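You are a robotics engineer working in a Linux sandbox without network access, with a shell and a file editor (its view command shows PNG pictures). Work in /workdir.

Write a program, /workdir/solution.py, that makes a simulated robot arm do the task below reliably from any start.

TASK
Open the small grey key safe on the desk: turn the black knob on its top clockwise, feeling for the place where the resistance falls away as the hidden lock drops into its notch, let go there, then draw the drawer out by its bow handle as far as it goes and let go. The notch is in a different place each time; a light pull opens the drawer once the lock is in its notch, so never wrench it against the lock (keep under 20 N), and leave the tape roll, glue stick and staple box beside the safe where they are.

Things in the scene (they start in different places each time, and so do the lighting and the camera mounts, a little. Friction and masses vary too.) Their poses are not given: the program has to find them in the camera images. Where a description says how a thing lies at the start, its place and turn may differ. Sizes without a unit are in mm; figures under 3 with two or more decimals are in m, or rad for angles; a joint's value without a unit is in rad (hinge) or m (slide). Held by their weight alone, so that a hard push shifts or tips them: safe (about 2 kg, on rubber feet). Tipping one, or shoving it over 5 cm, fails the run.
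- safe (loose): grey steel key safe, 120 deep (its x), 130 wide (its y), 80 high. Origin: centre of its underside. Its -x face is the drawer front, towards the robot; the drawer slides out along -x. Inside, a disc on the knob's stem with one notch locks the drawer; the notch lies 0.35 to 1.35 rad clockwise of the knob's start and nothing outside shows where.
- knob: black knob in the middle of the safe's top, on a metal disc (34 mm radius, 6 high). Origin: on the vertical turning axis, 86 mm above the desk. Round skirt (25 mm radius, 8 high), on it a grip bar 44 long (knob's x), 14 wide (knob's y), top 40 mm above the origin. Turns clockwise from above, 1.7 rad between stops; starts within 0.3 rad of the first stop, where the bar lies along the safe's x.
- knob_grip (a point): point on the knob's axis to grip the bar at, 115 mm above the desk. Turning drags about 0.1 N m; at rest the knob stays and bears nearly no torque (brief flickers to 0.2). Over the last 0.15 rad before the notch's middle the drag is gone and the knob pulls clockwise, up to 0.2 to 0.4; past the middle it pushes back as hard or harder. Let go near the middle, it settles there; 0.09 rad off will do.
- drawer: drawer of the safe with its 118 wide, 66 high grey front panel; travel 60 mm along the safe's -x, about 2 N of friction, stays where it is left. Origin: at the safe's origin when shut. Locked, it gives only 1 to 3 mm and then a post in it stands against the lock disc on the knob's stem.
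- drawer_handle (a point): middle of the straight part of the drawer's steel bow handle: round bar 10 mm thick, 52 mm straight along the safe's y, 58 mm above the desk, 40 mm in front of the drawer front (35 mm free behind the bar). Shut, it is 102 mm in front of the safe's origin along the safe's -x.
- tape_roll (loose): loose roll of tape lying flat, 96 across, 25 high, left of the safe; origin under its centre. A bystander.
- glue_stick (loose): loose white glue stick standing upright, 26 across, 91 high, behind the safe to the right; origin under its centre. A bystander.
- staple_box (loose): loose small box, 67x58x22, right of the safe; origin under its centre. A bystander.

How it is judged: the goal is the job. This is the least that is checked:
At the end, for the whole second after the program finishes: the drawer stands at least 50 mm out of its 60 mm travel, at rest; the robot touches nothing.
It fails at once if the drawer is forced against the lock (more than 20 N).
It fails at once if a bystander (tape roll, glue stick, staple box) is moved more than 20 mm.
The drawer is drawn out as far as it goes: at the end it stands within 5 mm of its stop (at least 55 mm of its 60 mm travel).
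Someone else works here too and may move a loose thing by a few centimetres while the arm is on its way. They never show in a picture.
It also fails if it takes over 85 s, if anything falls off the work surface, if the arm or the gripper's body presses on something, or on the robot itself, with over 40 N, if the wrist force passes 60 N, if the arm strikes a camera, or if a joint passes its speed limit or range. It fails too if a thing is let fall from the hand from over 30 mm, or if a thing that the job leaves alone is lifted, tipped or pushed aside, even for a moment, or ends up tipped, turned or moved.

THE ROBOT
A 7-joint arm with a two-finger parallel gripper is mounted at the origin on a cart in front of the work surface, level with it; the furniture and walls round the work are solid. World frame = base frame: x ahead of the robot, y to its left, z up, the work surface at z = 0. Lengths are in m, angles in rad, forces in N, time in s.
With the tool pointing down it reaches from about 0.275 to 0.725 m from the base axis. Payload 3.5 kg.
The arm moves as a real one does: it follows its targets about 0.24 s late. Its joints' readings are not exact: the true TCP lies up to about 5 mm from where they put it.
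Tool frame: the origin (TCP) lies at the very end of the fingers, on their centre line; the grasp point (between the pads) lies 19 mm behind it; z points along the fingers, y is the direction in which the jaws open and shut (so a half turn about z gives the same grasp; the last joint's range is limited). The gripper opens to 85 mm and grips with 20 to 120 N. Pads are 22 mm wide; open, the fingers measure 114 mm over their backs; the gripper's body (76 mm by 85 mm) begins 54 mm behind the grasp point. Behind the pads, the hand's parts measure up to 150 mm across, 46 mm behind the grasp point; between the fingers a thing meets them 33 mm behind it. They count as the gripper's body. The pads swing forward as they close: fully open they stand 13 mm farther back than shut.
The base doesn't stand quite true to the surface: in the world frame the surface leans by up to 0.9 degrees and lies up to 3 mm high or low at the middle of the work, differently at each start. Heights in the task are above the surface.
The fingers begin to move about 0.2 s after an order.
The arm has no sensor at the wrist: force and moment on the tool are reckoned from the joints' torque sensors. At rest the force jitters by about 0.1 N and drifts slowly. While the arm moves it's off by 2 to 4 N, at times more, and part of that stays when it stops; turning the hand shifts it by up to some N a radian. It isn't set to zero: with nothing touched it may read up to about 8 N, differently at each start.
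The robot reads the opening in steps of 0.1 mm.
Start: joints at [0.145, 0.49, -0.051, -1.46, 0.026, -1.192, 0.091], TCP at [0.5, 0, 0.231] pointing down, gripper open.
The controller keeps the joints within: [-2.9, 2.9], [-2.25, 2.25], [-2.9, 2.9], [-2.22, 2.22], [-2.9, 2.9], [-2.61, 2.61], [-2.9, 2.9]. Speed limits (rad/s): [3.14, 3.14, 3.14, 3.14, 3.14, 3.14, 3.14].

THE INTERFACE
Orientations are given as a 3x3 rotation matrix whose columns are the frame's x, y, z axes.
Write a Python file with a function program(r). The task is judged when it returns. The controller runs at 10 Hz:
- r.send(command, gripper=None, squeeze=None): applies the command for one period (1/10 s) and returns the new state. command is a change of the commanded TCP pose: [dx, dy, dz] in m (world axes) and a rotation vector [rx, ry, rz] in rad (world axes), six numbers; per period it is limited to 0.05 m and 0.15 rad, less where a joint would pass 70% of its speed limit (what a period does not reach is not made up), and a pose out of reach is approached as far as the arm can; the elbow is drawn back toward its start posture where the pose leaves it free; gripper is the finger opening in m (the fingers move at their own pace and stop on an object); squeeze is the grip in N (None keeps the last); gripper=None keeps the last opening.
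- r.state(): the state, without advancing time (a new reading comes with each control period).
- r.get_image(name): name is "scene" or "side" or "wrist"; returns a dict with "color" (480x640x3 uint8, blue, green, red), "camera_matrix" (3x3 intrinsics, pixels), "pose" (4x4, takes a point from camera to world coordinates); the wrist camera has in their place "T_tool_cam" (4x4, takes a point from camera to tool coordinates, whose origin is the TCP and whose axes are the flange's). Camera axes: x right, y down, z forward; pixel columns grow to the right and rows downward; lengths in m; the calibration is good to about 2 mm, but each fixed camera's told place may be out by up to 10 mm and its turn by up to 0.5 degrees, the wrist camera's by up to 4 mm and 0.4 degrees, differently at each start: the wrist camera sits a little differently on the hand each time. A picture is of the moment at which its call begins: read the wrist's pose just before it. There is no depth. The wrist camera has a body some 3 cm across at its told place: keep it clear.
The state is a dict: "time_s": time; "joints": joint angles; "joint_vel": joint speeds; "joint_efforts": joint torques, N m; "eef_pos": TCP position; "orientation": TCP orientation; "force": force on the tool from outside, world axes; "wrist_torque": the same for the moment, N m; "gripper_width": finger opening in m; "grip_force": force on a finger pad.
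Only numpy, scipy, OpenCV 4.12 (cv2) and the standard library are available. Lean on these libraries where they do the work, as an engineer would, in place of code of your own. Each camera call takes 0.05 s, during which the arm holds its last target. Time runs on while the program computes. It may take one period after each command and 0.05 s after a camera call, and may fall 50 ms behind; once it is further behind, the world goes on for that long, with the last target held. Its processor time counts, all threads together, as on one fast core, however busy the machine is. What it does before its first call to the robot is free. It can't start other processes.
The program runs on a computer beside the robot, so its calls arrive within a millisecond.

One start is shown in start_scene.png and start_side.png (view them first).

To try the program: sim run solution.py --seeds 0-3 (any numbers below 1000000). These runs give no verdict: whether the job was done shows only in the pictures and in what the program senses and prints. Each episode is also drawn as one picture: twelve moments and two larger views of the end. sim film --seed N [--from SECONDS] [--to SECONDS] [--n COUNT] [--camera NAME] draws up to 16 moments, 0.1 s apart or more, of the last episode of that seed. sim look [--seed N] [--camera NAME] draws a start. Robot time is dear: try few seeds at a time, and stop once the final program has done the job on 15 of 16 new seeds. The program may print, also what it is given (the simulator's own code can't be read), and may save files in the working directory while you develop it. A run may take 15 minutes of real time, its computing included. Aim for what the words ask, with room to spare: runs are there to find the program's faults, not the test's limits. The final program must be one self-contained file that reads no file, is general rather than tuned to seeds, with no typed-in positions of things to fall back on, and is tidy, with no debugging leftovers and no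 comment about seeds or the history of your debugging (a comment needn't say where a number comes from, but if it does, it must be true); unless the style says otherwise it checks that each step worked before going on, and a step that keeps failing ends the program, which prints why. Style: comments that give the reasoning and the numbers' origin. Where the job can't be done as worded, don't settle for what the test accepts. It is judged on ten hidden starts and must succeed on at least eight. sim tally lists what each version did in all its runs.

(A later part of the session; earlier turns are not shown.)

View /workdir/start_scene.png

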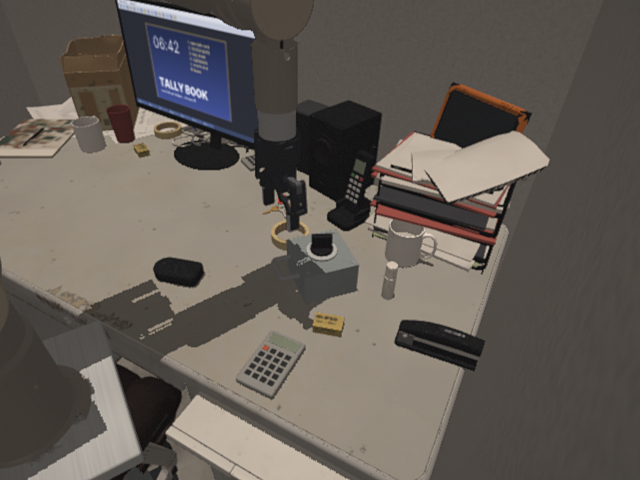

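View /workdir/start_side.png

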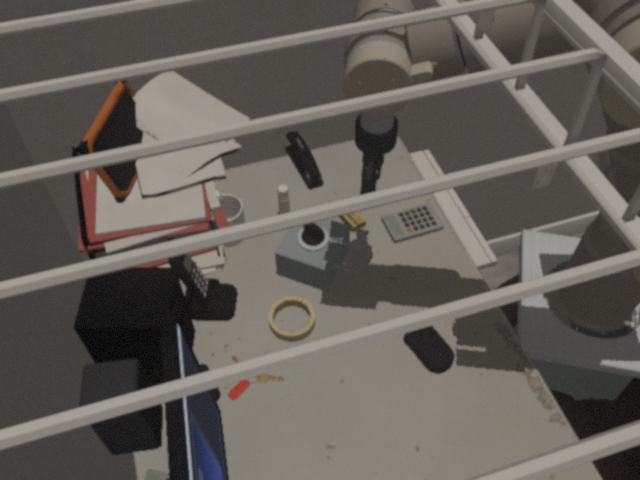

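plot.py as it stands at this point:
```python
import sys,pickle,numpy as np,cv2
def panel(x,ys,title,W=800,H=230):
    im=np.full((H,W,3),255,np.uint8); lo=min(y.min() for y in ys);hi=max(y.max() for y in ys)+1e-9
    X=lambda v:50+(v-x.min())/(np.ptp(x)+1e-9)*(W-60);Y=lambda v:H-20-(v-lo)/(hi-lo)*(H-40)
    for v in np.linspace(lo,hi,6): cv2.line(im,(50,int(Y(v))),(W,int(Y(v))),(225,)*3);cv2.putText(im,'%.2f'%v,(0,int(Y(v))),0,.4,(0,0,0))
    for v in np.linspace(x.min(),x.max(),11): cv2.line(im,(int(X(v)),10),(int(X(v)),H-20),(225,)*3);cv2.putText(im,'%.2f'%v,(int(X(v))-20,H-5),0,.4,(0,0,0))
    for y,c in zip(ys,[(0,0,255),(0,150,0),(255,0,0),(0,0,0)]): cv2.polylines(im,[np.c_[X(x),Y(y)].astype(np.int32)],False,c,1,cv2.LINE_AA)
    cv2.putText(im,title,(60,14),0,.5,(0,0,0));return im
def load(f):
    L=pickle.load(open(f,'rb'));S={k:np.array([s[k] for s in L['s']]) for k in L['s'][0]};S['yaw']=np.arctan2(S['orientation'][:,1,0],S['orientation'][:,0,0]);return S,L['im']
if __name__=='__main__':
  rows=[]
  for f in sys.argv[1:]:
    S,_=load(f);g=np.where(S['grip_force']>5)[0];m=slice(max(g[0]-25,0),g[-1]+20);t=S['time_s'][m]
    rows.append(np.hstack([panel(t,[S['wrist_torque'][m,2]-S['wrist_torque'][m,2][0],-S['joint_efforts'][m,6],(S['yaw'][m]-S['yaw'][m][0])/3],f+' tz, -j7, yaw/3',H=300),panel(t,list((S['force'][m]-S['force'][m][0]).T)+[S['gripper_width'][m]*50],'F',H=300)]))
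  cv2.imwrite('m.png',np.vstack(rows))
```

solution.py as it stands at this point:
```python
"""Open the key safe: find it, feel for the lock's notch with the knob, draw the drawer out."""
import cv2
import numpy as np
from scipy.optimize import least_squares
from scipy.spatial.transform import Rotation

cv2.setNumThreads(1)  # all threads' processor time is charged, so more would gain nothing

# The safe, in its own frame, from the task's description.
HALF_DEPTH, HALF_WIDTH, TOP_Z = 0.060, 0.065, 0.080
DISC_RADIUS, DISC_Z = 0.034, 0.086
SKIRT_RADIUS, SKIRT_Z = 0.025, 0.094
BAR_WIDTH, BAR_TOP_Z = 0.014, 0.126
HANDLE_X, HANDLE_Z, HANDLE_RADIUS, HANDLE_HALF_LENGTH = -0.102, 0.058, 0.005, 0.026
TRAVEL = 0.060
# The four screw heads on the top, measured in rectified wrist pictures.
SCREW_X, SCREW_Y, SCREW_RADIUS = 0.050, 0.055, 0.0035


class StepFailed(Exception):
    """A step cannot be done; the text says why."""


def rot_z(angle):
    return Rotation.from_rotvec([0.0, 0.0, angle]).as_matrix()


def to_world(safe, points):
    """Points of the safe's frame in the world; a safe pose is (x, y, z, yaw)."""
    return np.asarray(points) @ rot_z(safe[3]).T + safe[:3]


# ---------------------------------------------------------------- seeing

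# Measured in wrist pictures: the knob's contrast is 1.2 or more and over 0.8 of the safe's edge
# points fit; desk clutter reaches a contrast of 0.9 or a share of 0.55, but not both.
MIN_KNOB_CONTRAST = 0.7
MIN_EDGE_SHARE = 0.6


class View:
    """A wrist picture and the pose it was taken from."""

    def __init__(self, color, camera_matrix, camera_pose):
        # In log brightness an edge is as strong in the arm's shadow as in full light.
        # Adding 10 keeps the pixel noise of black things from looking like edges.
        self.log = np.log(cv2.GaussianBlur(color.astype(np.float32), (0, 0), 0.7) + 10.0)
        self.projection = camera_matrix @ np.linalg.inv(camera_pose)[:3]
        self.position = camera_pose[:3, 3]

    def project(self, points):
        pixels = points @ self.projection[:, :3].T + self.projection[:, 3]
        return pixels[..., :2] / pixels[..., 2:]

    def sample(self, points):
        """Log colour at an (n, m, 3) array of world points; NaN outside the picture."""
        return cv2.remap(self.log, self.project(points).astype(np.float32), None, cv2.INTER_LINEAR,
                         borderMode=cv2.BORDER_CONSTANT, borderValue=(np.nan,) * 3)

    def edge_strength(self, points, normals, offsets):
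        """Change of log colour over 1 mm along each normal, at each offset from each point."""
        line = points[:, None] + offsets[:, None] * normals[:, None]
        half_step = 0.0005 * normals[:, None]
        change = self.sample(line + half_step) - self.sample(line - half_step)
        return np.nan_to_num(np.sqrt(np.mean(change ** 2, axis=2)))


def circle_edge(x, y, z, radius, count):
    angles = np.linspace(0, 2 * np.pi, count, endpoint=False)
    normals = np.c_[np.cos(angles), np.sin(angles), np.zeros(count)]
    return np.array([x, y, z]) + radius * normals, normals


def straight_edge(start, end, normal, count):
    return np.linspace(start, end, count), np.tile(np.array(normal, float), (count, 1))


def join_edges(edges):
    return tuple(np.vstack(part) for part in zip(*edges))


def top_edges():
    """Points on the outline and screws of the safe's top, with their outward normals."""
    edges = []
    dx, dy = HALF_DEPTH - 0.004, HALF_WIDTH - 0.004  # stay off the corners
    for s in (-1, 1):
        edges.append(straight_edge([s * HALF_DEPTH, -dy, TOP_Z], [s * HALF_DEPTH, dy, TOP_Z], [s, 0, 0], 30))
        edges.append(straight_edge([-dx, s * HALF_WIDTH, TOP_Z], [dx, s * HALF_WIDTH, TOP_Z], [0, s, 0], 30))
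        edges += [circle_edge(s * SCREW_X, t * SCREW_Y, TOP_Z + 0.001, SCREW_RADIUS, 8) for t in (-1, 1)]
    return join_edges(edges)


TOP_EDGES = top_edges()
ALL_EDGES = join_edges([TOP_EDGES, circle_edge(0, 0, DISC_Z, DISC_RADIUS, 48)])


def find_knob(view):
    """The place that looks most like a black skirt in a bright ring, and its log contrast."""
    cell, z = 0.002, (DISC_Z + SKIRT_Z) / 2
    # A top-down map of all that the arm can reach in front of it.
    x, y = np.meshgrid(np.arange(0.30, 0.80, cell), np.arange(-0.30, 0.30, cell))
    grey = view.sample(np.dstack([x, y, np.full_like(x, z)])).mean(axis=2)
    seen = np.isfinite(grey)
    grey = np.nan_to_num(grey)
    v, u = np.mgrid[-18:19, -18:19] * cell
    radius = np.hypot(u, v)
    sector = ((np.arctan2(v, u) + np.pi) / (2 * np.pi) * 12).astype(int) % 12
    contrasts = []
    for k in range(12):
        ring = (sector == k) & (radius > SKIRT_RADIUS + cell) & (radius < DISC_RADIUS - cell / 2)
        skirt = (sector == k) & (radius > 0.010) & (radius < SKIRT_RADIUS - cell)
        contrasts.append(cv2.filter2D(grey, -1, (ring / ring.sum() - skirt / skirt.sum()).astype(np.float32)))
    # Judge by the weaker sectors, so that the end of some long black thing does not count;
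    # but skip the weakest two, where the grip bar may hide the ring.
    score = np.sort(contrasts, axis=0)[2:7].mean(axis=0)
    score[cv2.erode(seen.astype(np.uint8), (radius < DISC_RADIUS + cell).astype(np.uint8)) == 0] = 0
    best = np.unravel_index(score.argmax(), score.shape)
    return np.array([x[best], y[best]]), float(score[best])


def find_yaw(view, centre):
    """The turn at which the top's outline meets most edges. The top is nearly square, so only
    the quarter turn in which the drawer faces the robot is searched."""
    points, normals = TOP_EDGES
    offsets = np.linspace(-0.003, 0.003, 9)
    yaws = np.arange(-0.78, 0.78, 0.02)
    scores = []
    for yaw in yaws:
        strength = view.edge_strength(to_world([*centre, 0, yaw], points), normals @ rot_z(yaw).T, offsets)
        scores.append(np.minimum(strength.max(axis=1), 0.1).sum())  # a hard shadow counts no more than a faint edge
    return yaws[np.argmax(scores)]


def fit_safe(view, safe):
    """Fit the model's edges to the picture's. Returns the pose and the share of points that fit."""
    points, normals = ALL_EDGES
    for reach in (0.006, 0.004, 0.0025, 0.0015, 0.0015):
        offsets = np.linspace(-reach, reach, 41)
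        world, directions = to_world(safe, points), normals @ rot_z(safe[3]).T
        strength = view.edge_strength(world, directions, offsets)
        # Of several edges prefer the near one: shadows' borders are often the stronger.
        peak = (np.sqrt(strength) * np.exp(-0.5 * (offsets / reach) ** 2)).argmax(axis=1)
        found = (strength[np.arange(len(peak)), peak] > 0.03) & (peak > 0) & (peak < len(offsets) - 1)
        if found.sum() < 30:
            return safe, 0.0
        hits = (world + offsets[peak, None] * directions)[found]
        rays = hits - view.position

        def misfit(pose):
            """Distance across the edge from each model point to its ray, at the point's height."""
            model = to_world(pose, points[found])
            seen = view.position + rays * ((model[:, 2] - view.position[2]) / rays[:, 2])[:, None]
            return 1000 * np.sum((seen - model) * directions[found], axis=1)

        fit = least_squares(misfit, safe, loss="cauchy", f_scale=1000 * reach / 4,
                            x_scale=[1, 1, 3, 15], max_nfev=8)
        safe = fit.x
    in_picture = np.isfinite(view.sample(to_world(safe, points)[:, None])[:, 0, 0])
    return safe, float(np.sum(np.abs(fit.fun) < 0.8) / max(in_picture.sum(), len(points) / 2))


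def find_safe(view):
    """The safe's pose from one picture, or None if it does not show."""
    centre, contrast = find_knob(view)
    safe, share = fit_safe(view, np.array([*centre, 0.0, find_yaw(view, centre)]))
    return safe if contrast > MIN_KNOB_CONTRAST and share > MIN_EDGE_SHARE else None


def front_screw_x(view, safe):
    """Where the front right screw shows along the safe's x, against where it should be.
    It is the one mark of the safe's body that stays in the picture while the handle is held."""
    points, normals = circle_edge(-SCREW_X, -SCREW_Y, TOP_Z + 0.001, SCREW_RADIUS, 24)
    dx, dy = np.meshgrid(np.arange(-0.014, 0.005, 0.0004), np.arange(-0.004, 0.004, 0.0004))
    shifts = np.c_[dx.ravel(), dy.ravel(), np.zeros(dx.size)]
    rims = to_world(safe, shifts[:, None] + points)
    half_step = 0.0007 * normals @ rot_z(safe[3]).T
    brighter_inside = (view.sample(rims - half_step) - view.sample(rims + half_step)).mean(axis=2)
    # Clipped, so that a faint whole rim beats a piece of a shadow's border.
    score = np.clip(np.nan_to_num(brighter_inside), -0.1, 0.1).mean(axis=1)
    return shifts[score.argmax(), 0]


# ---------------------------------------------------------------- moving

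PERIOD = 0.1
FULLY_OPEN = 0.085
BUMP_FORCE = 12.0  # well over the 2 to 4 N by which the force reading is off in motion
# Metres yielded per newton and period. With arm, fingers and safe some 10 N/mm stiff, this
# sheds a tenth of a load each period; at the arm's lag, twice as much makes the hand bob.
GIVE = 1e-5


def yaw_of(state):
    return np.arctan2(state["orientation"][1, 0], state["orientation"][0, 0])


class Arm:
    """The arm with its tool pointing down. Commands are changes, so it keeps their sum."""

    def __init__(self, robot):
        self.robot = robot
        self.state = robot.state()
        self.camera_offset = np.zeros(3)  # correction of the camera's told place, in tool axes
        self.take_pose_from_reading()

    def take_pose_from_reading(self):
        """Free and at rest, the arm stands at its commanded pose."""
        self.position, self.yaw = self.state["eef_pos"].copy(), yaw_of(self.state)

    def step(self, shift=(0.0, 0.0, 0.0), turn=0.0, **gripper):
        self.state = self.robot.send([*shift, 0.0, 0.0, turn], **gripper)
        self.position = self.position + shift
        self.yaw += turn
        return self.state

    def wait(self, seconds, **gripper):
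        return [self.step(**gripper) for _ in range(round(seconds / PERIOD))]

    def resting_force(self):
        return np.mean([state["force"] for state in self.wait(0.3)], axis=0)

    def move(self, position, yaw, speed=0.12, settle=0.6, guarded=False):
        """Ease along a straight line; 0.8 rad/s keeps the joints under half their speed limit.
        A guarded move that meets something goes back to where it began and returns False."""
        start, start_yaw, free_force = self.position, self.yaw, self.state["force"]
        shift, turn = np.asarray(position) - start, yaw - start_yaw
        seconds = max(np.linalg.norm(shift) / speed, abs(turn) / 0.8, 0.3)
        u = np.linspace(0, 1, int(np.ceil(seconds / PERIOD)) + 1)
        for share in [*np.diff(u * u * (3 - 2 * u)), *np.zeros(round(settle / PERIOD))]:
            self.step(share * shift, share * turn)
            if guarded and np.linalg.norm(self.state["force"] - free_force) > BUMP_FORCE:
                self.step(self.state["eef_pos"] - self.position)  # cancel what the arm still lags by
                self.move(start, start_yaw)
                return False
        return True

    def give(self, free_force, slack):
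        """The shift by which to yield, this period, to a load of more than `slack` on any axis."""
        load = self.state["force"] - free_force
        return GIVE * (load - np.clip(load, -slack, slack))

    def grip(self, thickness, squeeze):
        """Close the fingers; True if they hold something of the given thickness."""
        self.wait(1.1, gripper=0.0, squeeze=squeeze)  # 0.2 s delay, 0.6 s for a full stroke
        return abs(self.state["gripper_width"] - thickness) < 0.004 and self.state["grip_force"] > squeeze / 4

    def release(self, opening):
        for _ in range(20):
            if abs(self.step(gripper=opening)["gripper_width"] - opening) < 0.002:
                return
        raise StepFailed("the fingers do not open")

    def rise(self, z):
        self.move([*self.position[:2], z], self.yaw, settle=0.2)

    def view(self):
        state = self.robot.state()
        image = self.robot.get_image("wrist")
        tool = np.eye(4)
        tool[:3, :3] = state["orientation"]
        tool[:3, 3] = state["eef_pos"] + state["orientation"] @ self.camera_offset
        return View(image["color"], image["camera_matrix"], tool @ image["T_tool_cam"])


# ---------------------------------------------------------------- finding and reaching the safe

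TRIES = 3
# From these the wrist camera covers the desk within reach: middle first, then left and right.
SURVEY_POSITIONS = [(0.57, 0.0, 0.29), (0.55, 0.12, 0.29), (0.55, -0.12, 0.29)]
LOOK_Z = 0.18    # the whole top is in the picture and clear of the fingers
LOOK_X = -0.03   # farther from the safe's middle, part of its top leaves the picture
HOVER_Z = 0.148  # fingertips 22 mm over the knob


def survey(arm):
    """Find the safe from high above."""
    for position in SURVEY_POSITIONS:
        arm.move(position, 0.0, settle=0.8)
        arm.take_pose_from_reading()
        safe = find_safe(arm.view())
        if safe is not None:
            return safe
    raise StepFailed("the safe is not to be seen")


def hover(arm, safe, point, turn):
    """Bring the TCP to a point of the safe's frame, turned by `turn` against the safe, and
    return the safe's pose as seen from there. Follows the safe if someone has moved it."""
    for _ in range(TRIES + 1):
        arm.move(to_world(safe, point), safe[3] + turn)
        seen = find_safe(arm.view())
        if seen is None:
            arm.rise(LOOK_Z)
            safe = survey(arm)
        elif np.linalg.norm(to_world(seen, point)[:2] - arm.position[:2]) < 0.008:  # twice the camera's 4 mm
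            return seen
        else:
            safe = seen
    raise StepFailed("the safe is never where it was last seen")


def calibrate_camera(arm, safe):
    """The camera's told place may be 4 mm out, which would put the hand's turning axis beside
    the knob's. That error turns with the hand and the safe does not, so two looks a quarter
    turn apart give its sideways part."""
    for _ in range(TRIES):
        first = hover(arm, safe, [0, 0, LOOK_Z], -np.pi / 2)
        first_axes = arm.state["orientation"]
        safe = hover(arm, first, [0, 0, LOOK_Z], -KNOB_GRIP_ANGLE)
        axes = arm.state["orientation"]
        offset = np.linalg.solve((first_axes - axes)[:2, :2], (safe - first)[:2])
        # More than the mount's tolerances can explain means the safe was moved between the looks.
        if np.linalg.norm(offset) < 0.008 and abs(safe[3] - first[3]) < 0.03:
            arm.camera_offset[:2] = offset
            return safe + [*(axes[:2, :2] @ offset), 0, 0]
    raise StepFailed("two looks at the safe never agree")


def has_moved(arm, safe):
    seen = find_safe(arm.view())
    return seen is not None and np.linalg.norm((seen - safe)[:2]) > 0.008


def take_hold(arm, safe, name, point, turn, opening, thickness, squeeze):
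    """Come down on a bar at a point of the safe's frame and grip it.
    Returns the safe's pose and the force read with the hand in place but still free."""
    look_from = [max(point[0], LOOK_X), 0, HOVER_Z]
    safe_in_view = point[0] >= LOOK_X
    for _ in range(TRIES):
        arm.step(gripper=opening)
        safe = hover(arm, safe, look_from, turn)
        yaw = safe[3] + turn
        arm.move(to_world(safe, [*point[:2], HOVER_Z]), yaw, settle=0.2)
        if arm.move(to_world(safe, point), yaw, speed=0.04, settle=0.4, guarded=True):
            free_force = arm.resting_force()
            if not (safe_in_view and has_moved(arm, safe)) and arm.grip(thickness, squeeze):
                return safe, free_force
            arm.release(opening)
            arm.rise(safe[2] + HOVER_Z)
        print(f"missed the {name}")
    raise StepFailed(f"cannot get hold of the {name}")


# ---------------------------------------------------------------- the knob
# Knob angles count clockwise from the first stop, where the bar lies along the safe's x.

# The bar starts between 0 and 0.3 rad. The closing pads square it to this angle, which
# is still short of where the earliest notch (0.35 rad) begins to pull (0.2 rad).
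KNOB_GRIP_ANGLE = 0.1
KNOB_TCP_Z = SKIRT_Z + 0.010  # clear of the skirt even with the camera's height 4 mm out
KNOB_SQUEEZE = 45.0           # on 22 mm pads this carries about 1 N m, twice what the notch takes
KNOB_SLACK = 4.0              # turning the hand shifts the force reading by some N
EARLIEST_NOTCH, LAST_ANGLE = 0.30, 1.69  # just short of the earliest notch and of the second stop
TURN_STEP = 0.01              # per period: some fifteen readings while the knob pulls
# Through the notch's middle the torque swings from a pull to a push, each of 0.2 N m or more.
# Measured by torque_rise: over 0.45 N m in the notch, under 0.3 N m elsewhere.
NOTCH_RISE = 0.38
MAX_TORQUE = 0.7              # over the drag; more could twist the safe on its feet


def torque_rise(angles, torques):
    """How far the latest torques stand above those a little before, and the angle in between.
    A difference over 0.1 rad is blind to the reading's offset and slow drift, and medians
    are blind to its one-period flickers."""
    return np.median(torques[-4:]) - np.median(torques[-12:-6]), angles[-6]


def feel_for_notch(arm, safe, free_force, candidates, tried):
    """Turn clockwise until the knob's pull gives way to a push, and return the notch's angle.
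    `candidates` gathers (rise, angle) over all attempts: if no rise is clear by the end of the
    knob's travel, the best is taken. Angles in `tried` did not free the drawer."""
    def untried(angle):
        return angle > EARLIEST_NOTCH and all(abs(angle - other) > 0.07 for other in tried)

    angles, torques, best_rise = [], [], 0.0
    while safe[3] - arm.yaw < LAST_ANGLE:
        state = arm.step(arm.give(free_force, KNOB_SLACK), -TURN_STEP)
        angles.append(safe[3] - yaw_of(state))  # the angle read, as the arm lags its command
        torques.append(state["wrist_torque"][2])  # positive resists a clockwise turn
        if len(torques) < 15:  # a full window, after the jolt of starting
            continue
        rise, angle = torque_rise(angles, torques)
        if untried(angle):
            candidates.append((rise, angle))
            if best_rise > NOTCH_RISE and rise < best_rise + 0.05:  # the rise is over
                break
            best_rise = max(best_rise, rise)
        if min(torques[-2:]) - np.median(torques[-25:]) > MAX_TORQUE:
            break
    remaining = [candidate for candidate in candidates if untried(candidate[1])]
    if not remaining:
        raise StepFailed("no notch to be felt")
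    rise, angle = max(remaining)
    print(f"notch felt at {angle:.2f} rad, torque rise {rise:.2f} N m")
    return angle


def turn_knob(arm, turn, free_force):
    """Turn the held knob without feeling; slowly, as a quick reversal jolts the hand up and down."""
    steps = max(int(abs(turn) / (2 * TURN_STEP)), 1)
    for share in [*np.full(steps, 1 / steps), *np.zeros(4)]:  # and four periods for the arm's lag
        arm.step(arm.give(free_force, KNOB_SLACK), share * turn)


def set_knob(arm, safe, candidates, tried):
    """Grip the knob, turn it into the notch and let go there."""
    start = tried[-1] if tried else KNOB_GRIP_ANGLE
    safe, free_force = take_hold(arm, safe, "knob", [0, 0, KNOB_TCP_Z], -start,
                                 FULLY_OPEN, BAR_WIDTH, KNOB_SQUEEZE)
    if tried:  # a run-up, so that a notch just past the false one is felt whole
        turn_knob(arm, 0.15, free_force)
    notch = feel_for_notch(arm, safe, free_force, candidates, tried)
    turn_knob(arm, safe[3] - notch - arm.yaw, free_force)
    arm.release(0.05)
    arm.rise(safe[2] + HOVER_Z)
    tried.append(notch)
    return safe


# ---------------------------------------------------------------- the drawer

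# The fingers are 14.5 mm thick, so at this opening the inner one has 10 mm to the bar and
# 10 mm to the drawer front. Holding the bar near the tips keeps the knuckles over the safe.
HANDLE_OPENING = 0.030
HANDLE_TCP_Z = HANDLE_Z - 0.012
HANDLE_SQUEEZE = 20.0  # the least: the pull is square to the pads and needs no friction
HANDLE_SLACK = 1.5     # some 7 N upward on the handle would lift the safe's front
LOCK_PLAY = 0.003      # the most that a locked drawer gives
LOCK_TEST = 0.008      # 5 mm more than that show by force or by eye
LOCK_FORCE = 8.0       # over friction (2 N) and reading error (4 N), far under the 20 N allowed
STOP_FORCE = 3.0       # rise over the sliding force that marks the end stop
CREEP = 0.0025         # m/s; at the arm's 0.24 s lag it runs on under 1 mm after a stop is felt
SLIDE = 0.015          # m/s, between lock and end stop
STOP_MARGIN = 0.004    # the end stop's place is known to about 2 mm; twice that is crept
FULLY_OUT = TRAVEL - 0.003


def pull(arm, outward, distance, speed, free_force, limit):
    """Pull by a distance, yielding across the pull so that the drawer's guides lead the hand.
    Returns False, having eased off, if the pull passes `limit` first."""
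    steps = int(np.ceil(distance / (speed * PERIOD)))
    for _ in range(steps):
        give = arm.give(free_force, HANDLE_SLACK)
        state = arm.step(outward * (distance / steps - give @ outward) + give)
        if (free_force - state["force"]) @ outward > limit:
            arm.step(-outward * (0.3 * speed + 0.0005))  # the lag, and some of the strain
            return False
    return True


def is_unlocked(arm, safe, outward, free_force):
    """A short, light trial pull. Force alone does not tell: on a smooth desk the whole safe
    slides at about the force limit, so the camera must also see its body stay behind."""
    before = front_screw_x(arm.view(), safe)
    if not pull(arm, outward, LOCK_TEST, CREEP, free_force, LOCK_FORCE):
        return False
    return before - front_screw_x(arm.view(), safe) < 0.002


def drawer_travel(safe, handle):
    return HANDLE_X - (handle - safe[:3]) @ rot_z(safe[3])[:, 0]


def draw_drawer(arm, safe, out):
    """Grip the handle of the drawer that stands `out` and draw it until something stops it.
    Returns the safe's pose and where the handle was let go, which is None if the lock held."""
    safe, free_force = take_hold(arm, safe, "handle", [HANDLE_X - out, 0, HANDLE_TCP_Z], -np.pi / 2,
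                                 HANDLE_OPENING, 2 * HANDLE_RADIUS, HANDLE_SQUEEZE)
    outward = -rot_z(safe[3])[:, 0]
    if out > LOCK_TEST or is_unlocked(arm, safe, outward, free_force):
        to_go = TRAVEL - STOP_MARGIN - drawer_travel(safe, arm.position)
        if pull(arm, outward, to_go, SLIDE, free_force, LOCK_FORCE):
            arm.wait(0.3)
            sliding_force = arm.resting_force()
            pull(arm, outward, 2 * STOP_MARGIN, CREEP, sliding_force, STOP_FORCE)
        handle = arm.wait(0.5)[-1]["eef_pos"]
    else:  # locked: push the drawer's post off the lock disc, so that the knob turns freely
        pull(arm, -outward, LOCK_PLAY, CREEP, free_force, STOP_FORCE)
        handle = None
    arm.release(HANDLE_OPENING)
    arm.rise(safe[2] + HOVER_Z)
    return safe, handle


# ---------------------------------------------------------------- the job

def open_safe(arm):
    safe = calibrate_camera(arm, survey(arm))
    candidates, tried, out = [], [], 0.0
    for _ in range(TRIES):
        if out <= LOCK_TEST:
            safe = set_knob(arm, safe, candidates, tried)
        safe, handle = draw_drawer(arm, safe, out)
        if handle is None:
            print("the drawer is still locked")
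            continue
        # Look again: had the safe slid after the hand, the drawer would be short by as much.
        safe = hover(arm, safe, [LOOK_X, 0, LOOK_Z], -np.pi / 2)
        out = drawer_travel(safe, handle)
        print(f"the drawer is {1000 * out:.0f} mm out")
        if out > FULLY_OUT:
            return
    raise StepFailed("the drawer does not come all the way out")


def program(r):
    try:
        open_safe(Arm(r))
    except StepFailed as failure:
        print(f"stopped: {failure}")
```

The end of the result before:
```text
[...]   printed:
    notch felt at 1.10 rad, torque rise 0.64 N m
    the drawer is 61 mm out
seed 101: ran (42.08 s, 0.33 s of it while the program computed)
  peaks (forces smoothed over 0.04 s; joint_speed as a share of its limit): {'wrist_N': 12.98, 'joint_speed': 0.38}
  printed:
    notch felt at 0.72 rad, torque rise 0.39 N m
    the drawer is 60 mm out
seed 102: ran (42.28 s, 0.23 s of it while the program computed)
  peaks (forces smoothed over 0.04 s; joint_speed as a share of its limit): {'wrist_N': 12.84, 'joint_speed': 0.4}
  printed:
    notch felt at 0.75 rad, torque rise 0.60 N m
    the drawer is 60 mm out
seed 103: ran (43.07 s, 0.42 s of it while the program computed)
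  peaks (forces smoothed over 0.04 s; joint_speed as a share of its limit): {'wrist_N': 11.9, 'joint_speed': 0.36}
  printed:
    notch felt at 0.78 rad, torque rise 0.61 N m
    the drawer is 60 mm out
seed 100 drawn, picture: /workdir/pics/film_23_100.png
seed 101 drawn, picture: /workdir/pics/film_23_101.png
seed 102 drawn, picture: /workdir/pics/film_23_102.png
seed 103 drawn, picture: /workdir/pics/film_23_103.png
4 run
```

```bash
cd /workdir; python3 - <<'E'
s=open('solution.py').read()
def rep(a,b):
    global s
    assert s.count(a)==1,a
    s=s.replace(a,b)
rep("HANDLE_RADIUS, HANDLE_HALF_LENGTH = -0.102, 0.058, 0.005, 0.026","HANDLE_RADIUS = -0.102, 0.058, 0.005")
rep('''# Measured in wrist pictures: the knob's contrast is 1.2 or more and over 0.8 of the safe's edge
# points fit; desk clutter reaches a contrast of 0.9 or a share of 0.55, but not both.''','''# In wrist pictures from above the safe, the knob's contrast is typically 1.5 and 0.9 of the edge
# points fit; desk clutter can reach a contrast of 0.9 or a share of 0.55.''')
rep('''LOOK_Z = 0.18    # the whole top is in the picture and clear of the fingers
LOOK_X = -0.03   # farther from the safe's middle, part of its top leaves the picture
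HOVER_Z = 0.148  # fingertips 22 mm over the knob''','''LOOK_Z = 0.18                # the whole top is in the picture and clear of the fingers
LOOK_X = -0.03               # farther from the safe's middle, the top is seen too aslant to fit well
HOVER_Z = BAR_TOP_Z + 0.022  # the fingertips pass over the knob with room for every height error''')
rep("# Measured by torque_rise: over 0.45 N m in the notch, under 0.3 N m elsewhere.","# torque_rise gives about 0.4 to 0.8 N m in the notch and up to 0.3 N m elsewhere. The limit is\n# near the upper figure's notch side, as a miss costs only a longer turn.".replace("near the upper figure's notch side, as a miss costs only a longer turn","set high, as a missed notch costs only a longer turn and a false one a second attempt"))
a=s.index("def feel_for_notch");b=s.index("def turn_knob")
s=s[:a]+'''def feel_for_notch(arm, safe, free_force, candidates, tried):
    """Turn clockwise until the knob's pull gives way to a push, and return the notch's angle.
    `candidates` gathers (rise, angle) over all attempts: if no rise is clear by the end of the
    knob's travel, the best is taken. Angles in `tried` did not free the drawer."""
    def credit(rise, angle):
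        """Halved for each failed try: such a place must still beat mere noise, but no fresh notch."""
        return rise / 2 ** sum(abs(angle - other) < 0.07 for other in tried)

    angles, torques, best_rise = [], [], 0.0
    while not angles or angles[-1] < LAST_ANGLE:
        state = arm.step(arm.give(free_force, KNOB_SLACK), -TURN_STEP)
        angles.append(safe[3] - yaw_of(state))  # the angle read, as the arm lags its command
        torques.append(state["wrist_torque"][2])  # positive resists a clockwise turn
        if len(torques) < 15:  # a full window, after the jolt of starting
            continue
        rise, angle = torque_rise(angles, torques)
        if angle > EARLIEST_NOTCH:
            candidates.append((rise, angle))
            if best_rise > NOTCH_RISE and rise < best_rise + 0.05:  # the rise is over
                break
            best_rise = max(best_rise, credit(rise, angle))
        if min(torques[-2:]) - np.median(torques[-25:]) > MAX_TORQUE:
            break
    if not candidates:
        raise StepFailed("the knob jams before the earliest notch")
    rise, angle = max(candidates, key=lambda candidate: credit(*candidate))
    print(f"notch felt at {angle:.2f} rad, torque rise {rise:.2f} N m")
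    return angle


'''+s[b:]
rep('''"""Halved for each failed try: such a place must still beat mere noise, but no fresh notch."""
        return rise / 2 ** sum(''','''"""A failed try counts against a place, but a clear notch still beats mere noise."""
        return rise * 0.6 ** sum(''')
rep('''        else:
            safe = seen
''','''        else:
            print("the safe has been moved; following it")
            safe = seen
''')
rep('''        scores.append(np.minimum(strength.max(axis=1), 0.1).sum())  # a hard shadow counts no more than a faint edge
''','''        # Clipped, so that a hard shadow counts no more than a faint edge.
        scores.append(np.minimum(strength.max(axis=1), 0.1).sum())
''')
rep("It is the one mark of the safe's body that stays in the picture while the handle is held.","It is a mark of the safe's body that stays in the picture through the trial pull.")
rep('''With arm, fingers and safe some 10 N/mm stiff, this
# sheds a tenth of a load each period; at the arm's lag, twice as much makes the hand bob.''','''Taking arm, fingers and safe as 10 N/mm stiff, this
# sheds a tenth of a load each period, which is about as fast as the arm's lag allows.''')
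rep('''def has_moved(arm, safe):
''','''def has_moved(arm, safe):
    """Whether the safe now shows farther from its known pose than the camera can err."""
''')
rep('''def drawer_travel(safe, handle):
''','''def drawer_travel(safe, handle):
    """How far the drawer is out when its handle is at this world position."""
''')
open('solution.py','w').write(s)
E
grep -n -B3 "^NOTCH_RISE" solution.py; sim run solution.py --seeds 200-207
```

```text
358-# Through the notch's middle the torque swings from a pull to a push, each of 0.2 N m or more.
359-# torque_rise gives about 0.4 to 0.8 N m in the notch and up to 0.3 N m elsewhere. The limit is
360-# set high, as a missed notch costs only a longer turn and a false one a second attempt.
361:NOTCH_RISE = 0.38
seed 200: ran (43.85 s, 0.4 s of it while the program computed)
  peaks (forces smoothed over 0.04 s; joint_speed as a share of its limit): {'wrist_N': 14.56, 'joint_speed': 0.36}
  printed:
    notch felt at 0.86 rad, torque rise 0.45 N m
    the drawer is 60 mm out
seed 201: ran (41.48 s, 0.23 s of it while the program computed)
  peaks (forces smoothed over 0.04 s; joint_speed as a share of its limit): {'wrist_N': 10.38, 'joint_speed': 0.36}
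  printed:
    notch felt at 0.67 rad, torque rise 0.47 N m
    the drawer is 60 mm out
seed 202: ran (45.8 s, 0.35 s of it while the program computed)
  peaks (forces smoothed over 0.04 s; joint_speed as a share of its limit): {'wrist_N': 13.84, 'joint_speed': 0.33}
  printed:
    notch felt at 1.16 rad, torque rise 0.61 N m
    the drawer is 60 mm out
seed 203: ran (43.11 s, 0.36 s of it while the program computed)
  peaks (forces smoothed over 0.04 s; joint_speed as a share of its limit): {'wrist_N': 10.23, 'joint_speed': 0.35}
  printed:
    notch felt at 0.77 rad, torque rise 0.50 N m
    the drawer is 60 mm out
seed 204: ran (43.65 s, 0.3 s of it while the program computed)
  peaks (forces smoothed over 0.04 s; joint_speed as a share of its limit): {'wrist_N': 14.72, 'joint_speed': 0.36}
  printed:
    notch felt at 0.85 rad, torque rise 0.42 N m
    the drawer is 60 mm out
seed 205: ran (43.76 s, 0.21 s of it while the program computed)
  peaks (forces smoothed over 0.04 s; joint_speed as a share of its limit): {'wrist_N': 10.05, 'joint_speed': 0.36}
  printed:
    notch felt at 0.93 rad, torque rise 0.62 N m
    the drawer is 60 mm out
seed 206: stopped at 85.00 s: out of time (85.0 s, 0.46 s of it while the program computed)
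  peaks (forces smoothed over 0.04 s; joint_speed as a share of its limit): {'wrist_N': 16.9, 'joint_speed': 0.34}
  printed:
    notch felt at 0.44 rad, torque rise 0.40 N m
    the drawer is still locked
    notch felt at 0.88 rad, torque rise 0.60 N m
    the drawer is still locked
    notch felt at 1.10 rad, torque rise 0.45 N m
seed 207: ran (42.23 s, 0.38 s of it while the program computed)
  peaks (forces smoothed over 0.04 s; joint_speed as a share of its limit): {'wrist_N': 10.49, 'joint_speed': 0.35}
  printed:
    notch felt at 0.69 rad, torque rise 0.58 N m
    the drawer is 61 mm out
seed 200 drawn, picture: /workdir/pics/film_31_200.png
seed 201 drawn, picture: /workdir/pics/film_31_201.png
seed 202 drawn, picture: /workdir/pics/film_31_202.png
seed 203 drawn, picture: /workdir/pics/film_31_203.png
seed 204 drawn, picture: /workdir/pics/film_31_204.png
seed 205 drawn, picture: /workdir/pics/film_31_205.png
seed 206 drawn, picture: /workdir/pics/film_31_206.png
seed 207 drawn, picture: /workdir/pics/film_31_207.png
8 run
```

```bash
cd /workdir; cat solution.py hook.py | sed 's/TAG/f/; s/^TRIES = 3/TRIES = 2/' > dev.py; sim run dev.py --seeds 206; cat > p6.py <<'E'
from plot import *
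S,I=load(sys.argv[1]);m=(S['grip_force']>5)&(S['gripper_width']>.012); t=S['time_s']
seg=np.split(np.where(m)[0],np.where(np.diff(np.where(m)[0])>1)[0]+1)
rows=[]
for g in seg:
    if len(g)<15: continue
    k=slice(g[0]-10,g[-1]+10)
    rows.append(np.hstack([panel(t[k],[S['wrist_torque'][k,2],-S['joint_efforts'][k,6],-S['yaw'][k]],'tz,-j7,-yaw',H=330),panel(t[k],list(S['force'][k].T),'F',H=330)]))
k=slice(0,seg[0][0]);rows.append(np.hstack([panel(t[k],[S['wrist_torque'][k,2],-S['joint_efforts'][k,6],-S['yaw'][k]],'free',H=330),panel(t,[S['wrist_torque'][:,2],-S['yaw']],'all',H=330)]))
cv2.imwrite('m.png',np.vstack(rows))
E
python3 p6.py d/f_*
```

View /workdir/m.png

```text
seed 206: ran (59.26 s, 0.46 s of it while the program computed)
  peaks (forces smoothed over 0.04 s; joint_speed as a share of its limit): {'wrist_N': 16.22, 'joint_speed': 0.34}
  printed:
       see [ 0.5915 -0.0238 -0.004  -0.095 ] share 0.98 contrast 1.20
       see [ 0.5896 -0.0259 -0.0037 -0.0944] share 0.96 contrast 1.22
       see [ 0.5907 -0.0244 -0.0045 -0.0942] share 0.98 contrast 1.22
       see [ 0.5891 -0.0248 -0.0043 -0.0941] share 0.96 contrast 1.15
       see [ 0.589  -0.0247 -0.0047 -0.0935] share 0.91 contrast 1.14
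    notch felt at 0.42 rad, torque rise 0.39 N m
       see [ 0.5888 -0.0246 -0.0028 -0.0911] share 0.82 contrast 0.97
       screw -0.4
       screw -4.0
    the drawer is still locked
       see [ 0.585  -0.0241 -0.0043 -0.0915] share 0.95 contrast 1.18
       see [ 0.5848 -0.0241 -0.0046 -0.0921] share 0.90 contrast 1.07
    notch felt at 0.85 rad, torque rise 0.42 N m
       see [ 0.5824 -0.0273  0.0026 -0.2311] share 0.61 contrast 1.18
       screw -1.6
    the drawer is still locked
    stopped: the drawer does not come all the way out
    log d/f_309_39_59.pk
seed 206 drawn, picture: /workdir/pics/film_32_206.png
1 run
```

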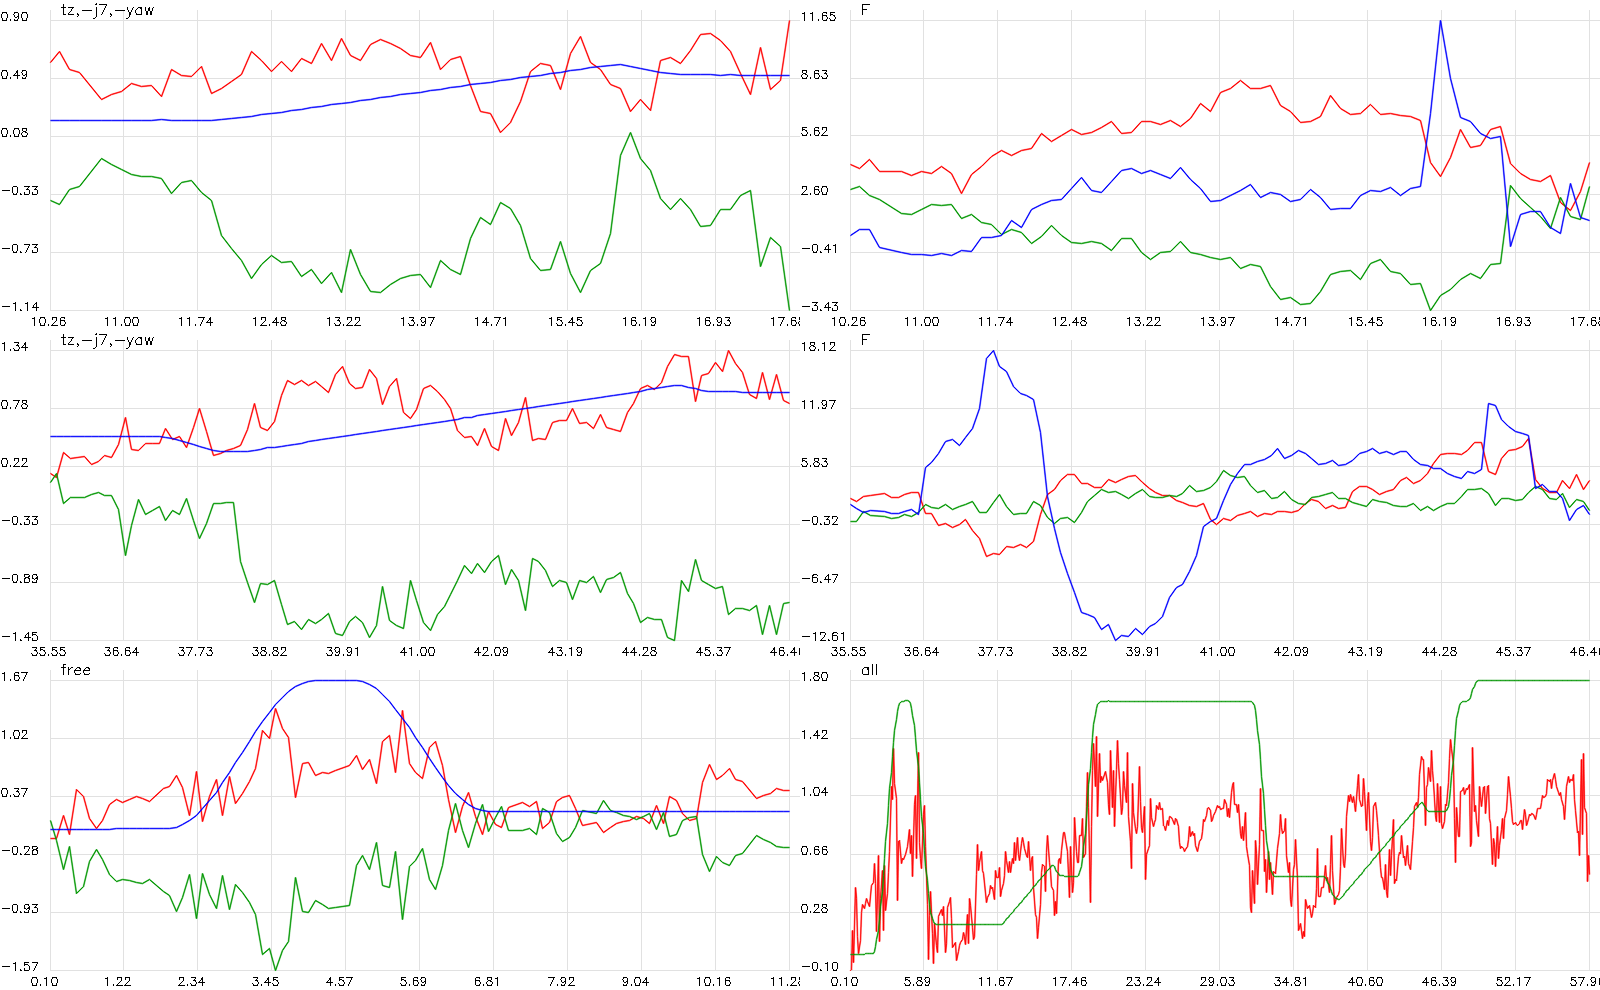

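```bash
cd /workdir; cat > p7.py <<'E'
from plot import *
import glob
rows=[]
for f in glob.glob('d/e1_2*')+glob.glob('d/e1_9*')+glob.glob('d/b_-74*')+glob.glob('d/b_81*')+glob.glob('d/f_*'):
    S,I=load(f);m=(S['grip_force']>5)&(S['gripper_width']>.012)&(np.abs(S['cmd'][:,5]+.01)<1e-9)
    g=np.split(np.where(m)[0],np.where(np.diff(np.where(m)[0])>1)[0]+1)[-1][10:]
    e=(S['yaw']-np.cumsum(S['cmd'][:,5]))[g]; a=-S['yaw'][g]
    rows.append(np.hstack([panel(a,[y],n,W=450,H=220) for y,n in ((S['wrist_torque'][g,2],f),((e-e.mean())*1000,'yaw err mrad'),(S['joint_vel'][g,6],'v7'),(S['grip_force'][g],'grip'))]))
cv2.imwrite('m.png',np.vstack(rows))
cv2.imwrite('m2.png',np.hstack([I[5][1]['color'],I[-2][1]['color']]))
E
python3 p7.py
```

View /workdir/m.png

View /workdir/m2.png

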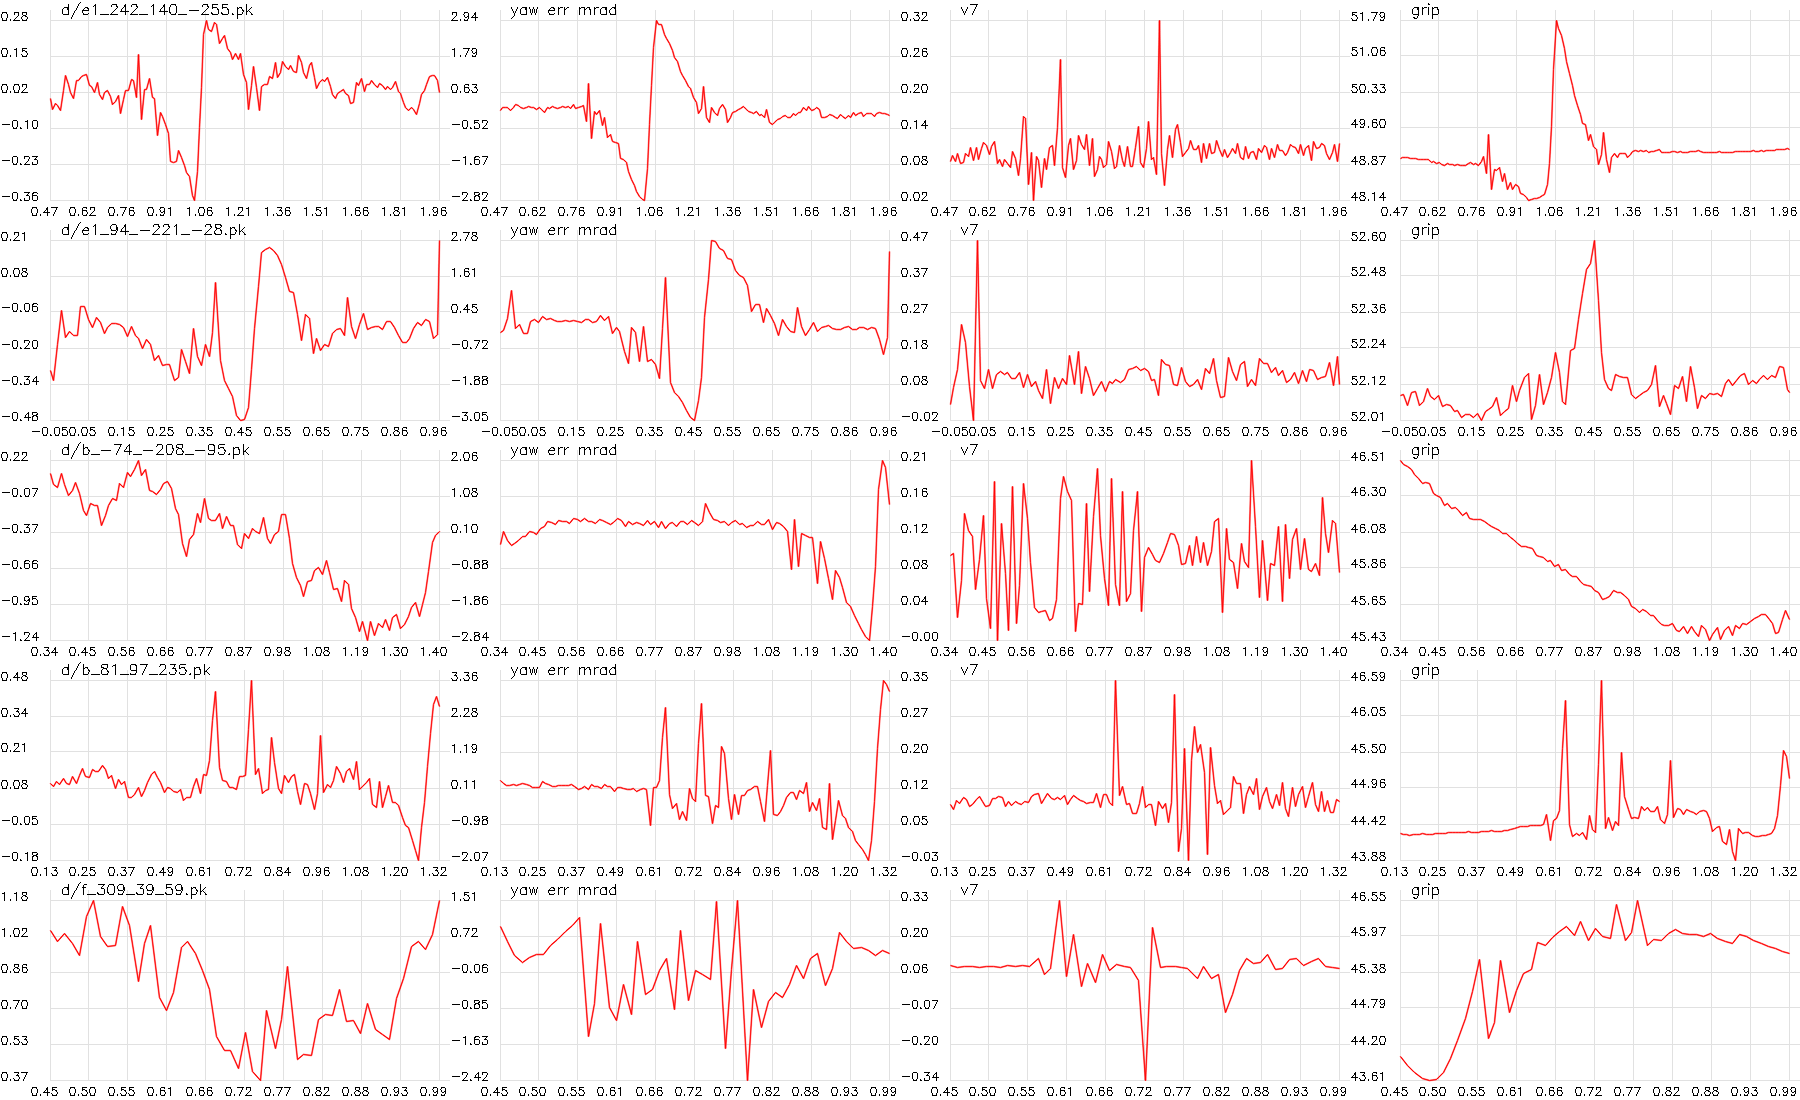

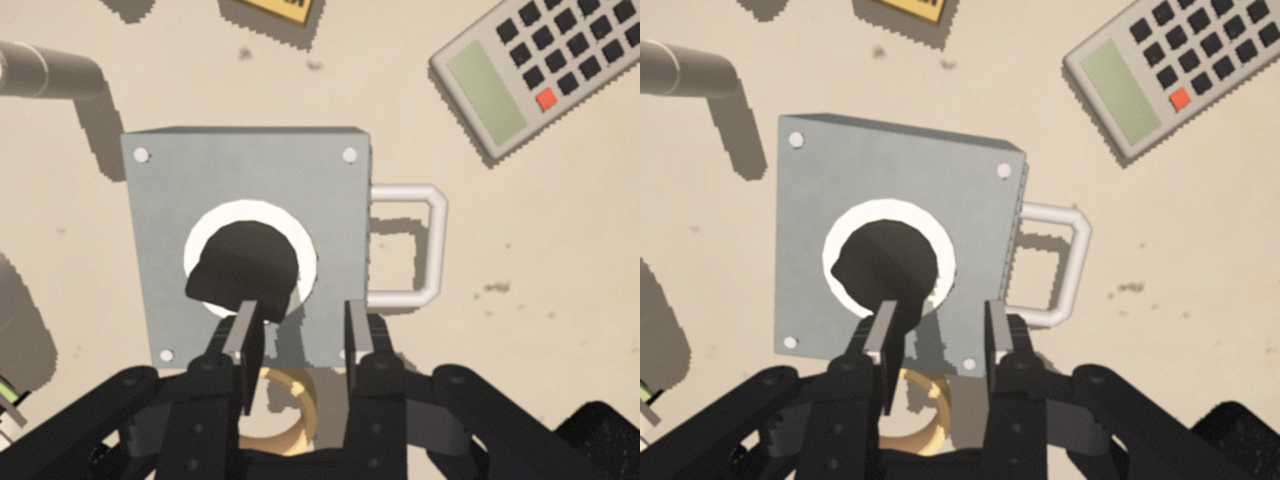

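```bash
cd /workdir; cat > p8.py <<'E'
from plot import *
import glob
for f in sorted(glob.glob('d/[abcef]*')):
    S,I=load(f);m=(S['grip_force']>5)&(S['gripper_width']>.012)&(np.abs(S['cmd'][:,5]+.01)<1e-9)
    for g in np.split(np.where(m)[0],np.where(np.diff(np.where(m)[0])>1)[0]+1):
      if len(g)<20: continue
      e=(S['yaw']-np.cumsum(S['cmd'][:,5]))[g]*110; T=S['wrist_torque'][g,2]; o=''
      for t,(na,b0,b1) in ((T,(4,12,6)),(e,(4,12,6)),(e,(4,11,7)),(e,(3,10,6)),(e,(5,13,8))):
        r=np.array([np.median(t[n-na:n])-np.median(t[n-b0:n-b1]) for n in range(18,len(t)+1)]);b=r.argmax()
        oth=r[np.abs(np.arange(len(r))-b)>9]
        o+='  %.2f/%.2f@%d'%(r[b],oth.max() if len(oth) else 0,b+18-len(t))
      print(o,f,'slope %.2f'%np.polyfit(e[10:],T[10:],1)[0], np.round(e[:9]-np.median(e),1) if 'b_' in f else '')
E
python3 p8.py
cat > p9.py <<'E'
from plot import *
from solution import *
import glob
np.set_printoptions(precision=4,suppress=True)
for f in sorted(glob.glob('d/[cf]_*')):
    S,I=load(f)
    for n,(s,i) in enumerate(I):
        if s['eef_pos'][2]<.09: continue
        T=np.eye(4);T[:3,:3]=s['orientation'];T[:3,3]=s['eef_pos'];v=View(i['color'],i['camera_matrix'],T@i['T_tool_cam'])
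        k,c=find_knob(v);y=find_yaw(v,k);a,q=fit_safe(v,np.array([*k,0,y]));b,q2=fit_safe(v,a)
        if q<.86: print(f,n,k,round(y,2),a,round(q,2),(b-a)*1000,round(q2,2))
E
python3 p9.py
```

```text
  0.40/0.11@0  0.47/0.05@0  0.47/0.05@0  0.56/0.06@0  0.37/0.05@0 d/a_-18_-366_-70.pk slope 0.99 
  0.53/0.18@0  0.58/0.05@0  0.60/0.04@0  0.60/0.04@-1  0.56/0.05@0 d/a_-42_-38_-350.pk slope 0.98 
  0.54/0.06@0  0.62/0.01@0  0.63/0.01@0  0.64/0.01@0  0.61/0.01@0 d/a_242_140_-255.pk slope 0.88 
  0.51/0.17@0  0.53/0.17@0  0.53/0.19@0  0.59/0.27@0  0.47/0.16@0 d/a_81_97_235.pk slope 0.85 
  0.60/0.11@0  0.63/0.05@0  0.65/0.07@0  0.66/0.07@-1  0.62/0.05@0 d/b_-18_-366_-70.pk slope 0.78 [-1.5 -0.6 -0.2  0.1  0.1 -0.   0.   0.  -0.1]
  0.54/0.15@0  0.34/0.05@-1  0.35/0.06@-1  0.36/0.07@-1  0.34/0.04@-1 d/b_-432_-161_-67.pk slope 1.19 [-1.4 -0.5 -0.2 -0.1 -0.  -0.  -0.  -0.   0. ]
  0.63/0.28@0  0.44/0.04@0  0.44/0.04@0  0.49/0.04@0  0.38/0.05@0 d/b_-74_-208_-95.pk slope 2.51 [-1.4 -0.5 -0.4 -0.3 -0.1 -0.2 -0.  -0.  -0.1]
  0.47/0.20@0  0.53/0.13@0  0.54/0.15@0  0.56/0.24@-1  0.51/0.07@0 d/b_81_97_235.pk slope 0.88 [-1.4 -0.6 -0.3 -0.1 -0.   0.   0.   0.   0. ]
  0.60/0.15@0  0.51/0.04@-1  0.52/0.04@0  0.52/0.05@-1  0.50/0.05@0 d/c_-42_-38_-350.pk slope 1.01 
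  0.78/0.27@-1  0.57/0.07@-2  0.57/0.12@-2  0.60/0.11@-3  0.54/0.11@-2 d/c_-74_-208_-95.pk slope 0.63 
  0.61/0.12@-1  0.36/0.19@-2  0.36/0.17@-2  0.39/0.19@-2  0.33/0.14@-2 d/c_81_97_235.pk slope 0.93 
  0.43/0.18@0  0.18/0.05@0  0.18/0.05@0  0.27/0.05@0  0.08/0.05@0 d/e1_-265_435_93.pk slope 0.58 
  0.52/0.12@-86  0.60/0.03@-87  0.61/0.03@-87  0.61/0.03@-88  0.60/0.03@-86 d/e1_242_140_-255.pk slope 0.97 
  0.62/0.16@-43  0.58/0.03@-44  0.60/0.04@-44  0.62/0.07@-45  0.58/0.03@-43 d/e1_94_-221_-28.pk slope 0.98 
  0.39/0.12@-1  0.02/-0.01@0  0.02/-0.00@0  0.02/-0.00@-2  0.02/-0.01@-2 d/f_309_39_59.pk slope 1.51 
  0.42/0.15@0  0.09/0.08@-5  0.13/0.11@-10  0.12/0.10@-11  0.11/0.09@-6 d/f_309_39_59.pk slope 1.22 
d/c_-42_-38_-350.pk 0 [0.602 0.016] -0.24 [ 0.602   0.017  -0.0019 -0.2377] 0.85 [ 0.0052  0.0166  0.0014 -0.5164] 0.85
d/c_-42_-38_-350.pk 5 [0.604 0.02 ] -0.24 [ 0.6042  0.0208 -0.0004 -0.2443] 0.84 [ 0.3355  0.0662 -0.522   0.4267] 0.85
d/c_-74_-208_-95.pk 5 [ 0.604 -0.008] -0.18 [ 0.6014 -0.008  -0.0021 -0.1603] 0.77 [-0.0408 -0.0487  0.0835  0.5741] 0.77
d/c_-74_-208_-95.pk 10 [ 0.598 -0.008] -0.16 [ 0.5979 -0.0075 -0.0017 -0.1664] 0.77 [ 0.1636  0.3592 -0.4437 -1.2911] 0.81
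d/c_81_97_235.pk 12 [0.55 0.05] 0.08 [ 0.5504  0.0512 -0.0012  0.0604] 0.85 [ 0.0006  0.0527 -0.0009 -0.1294] 0.85
d/f_309_39_59.pk 5 [ 0.59  -0.026] -0.08 [ 0.5892 -0.0259 -0.0028 -0.0909] 0.82 [-0.0263 -0.055   0.0793 -0.0261] 0.83
d/f_309_39_59.pk 10 [ 0.586 -0.026] -0.22 [ 0.5861 -0.025  -0.0037 -0.2365] 0.81 [-0.0126 -0.0026  0.0205 -0.1509] 0.81
```

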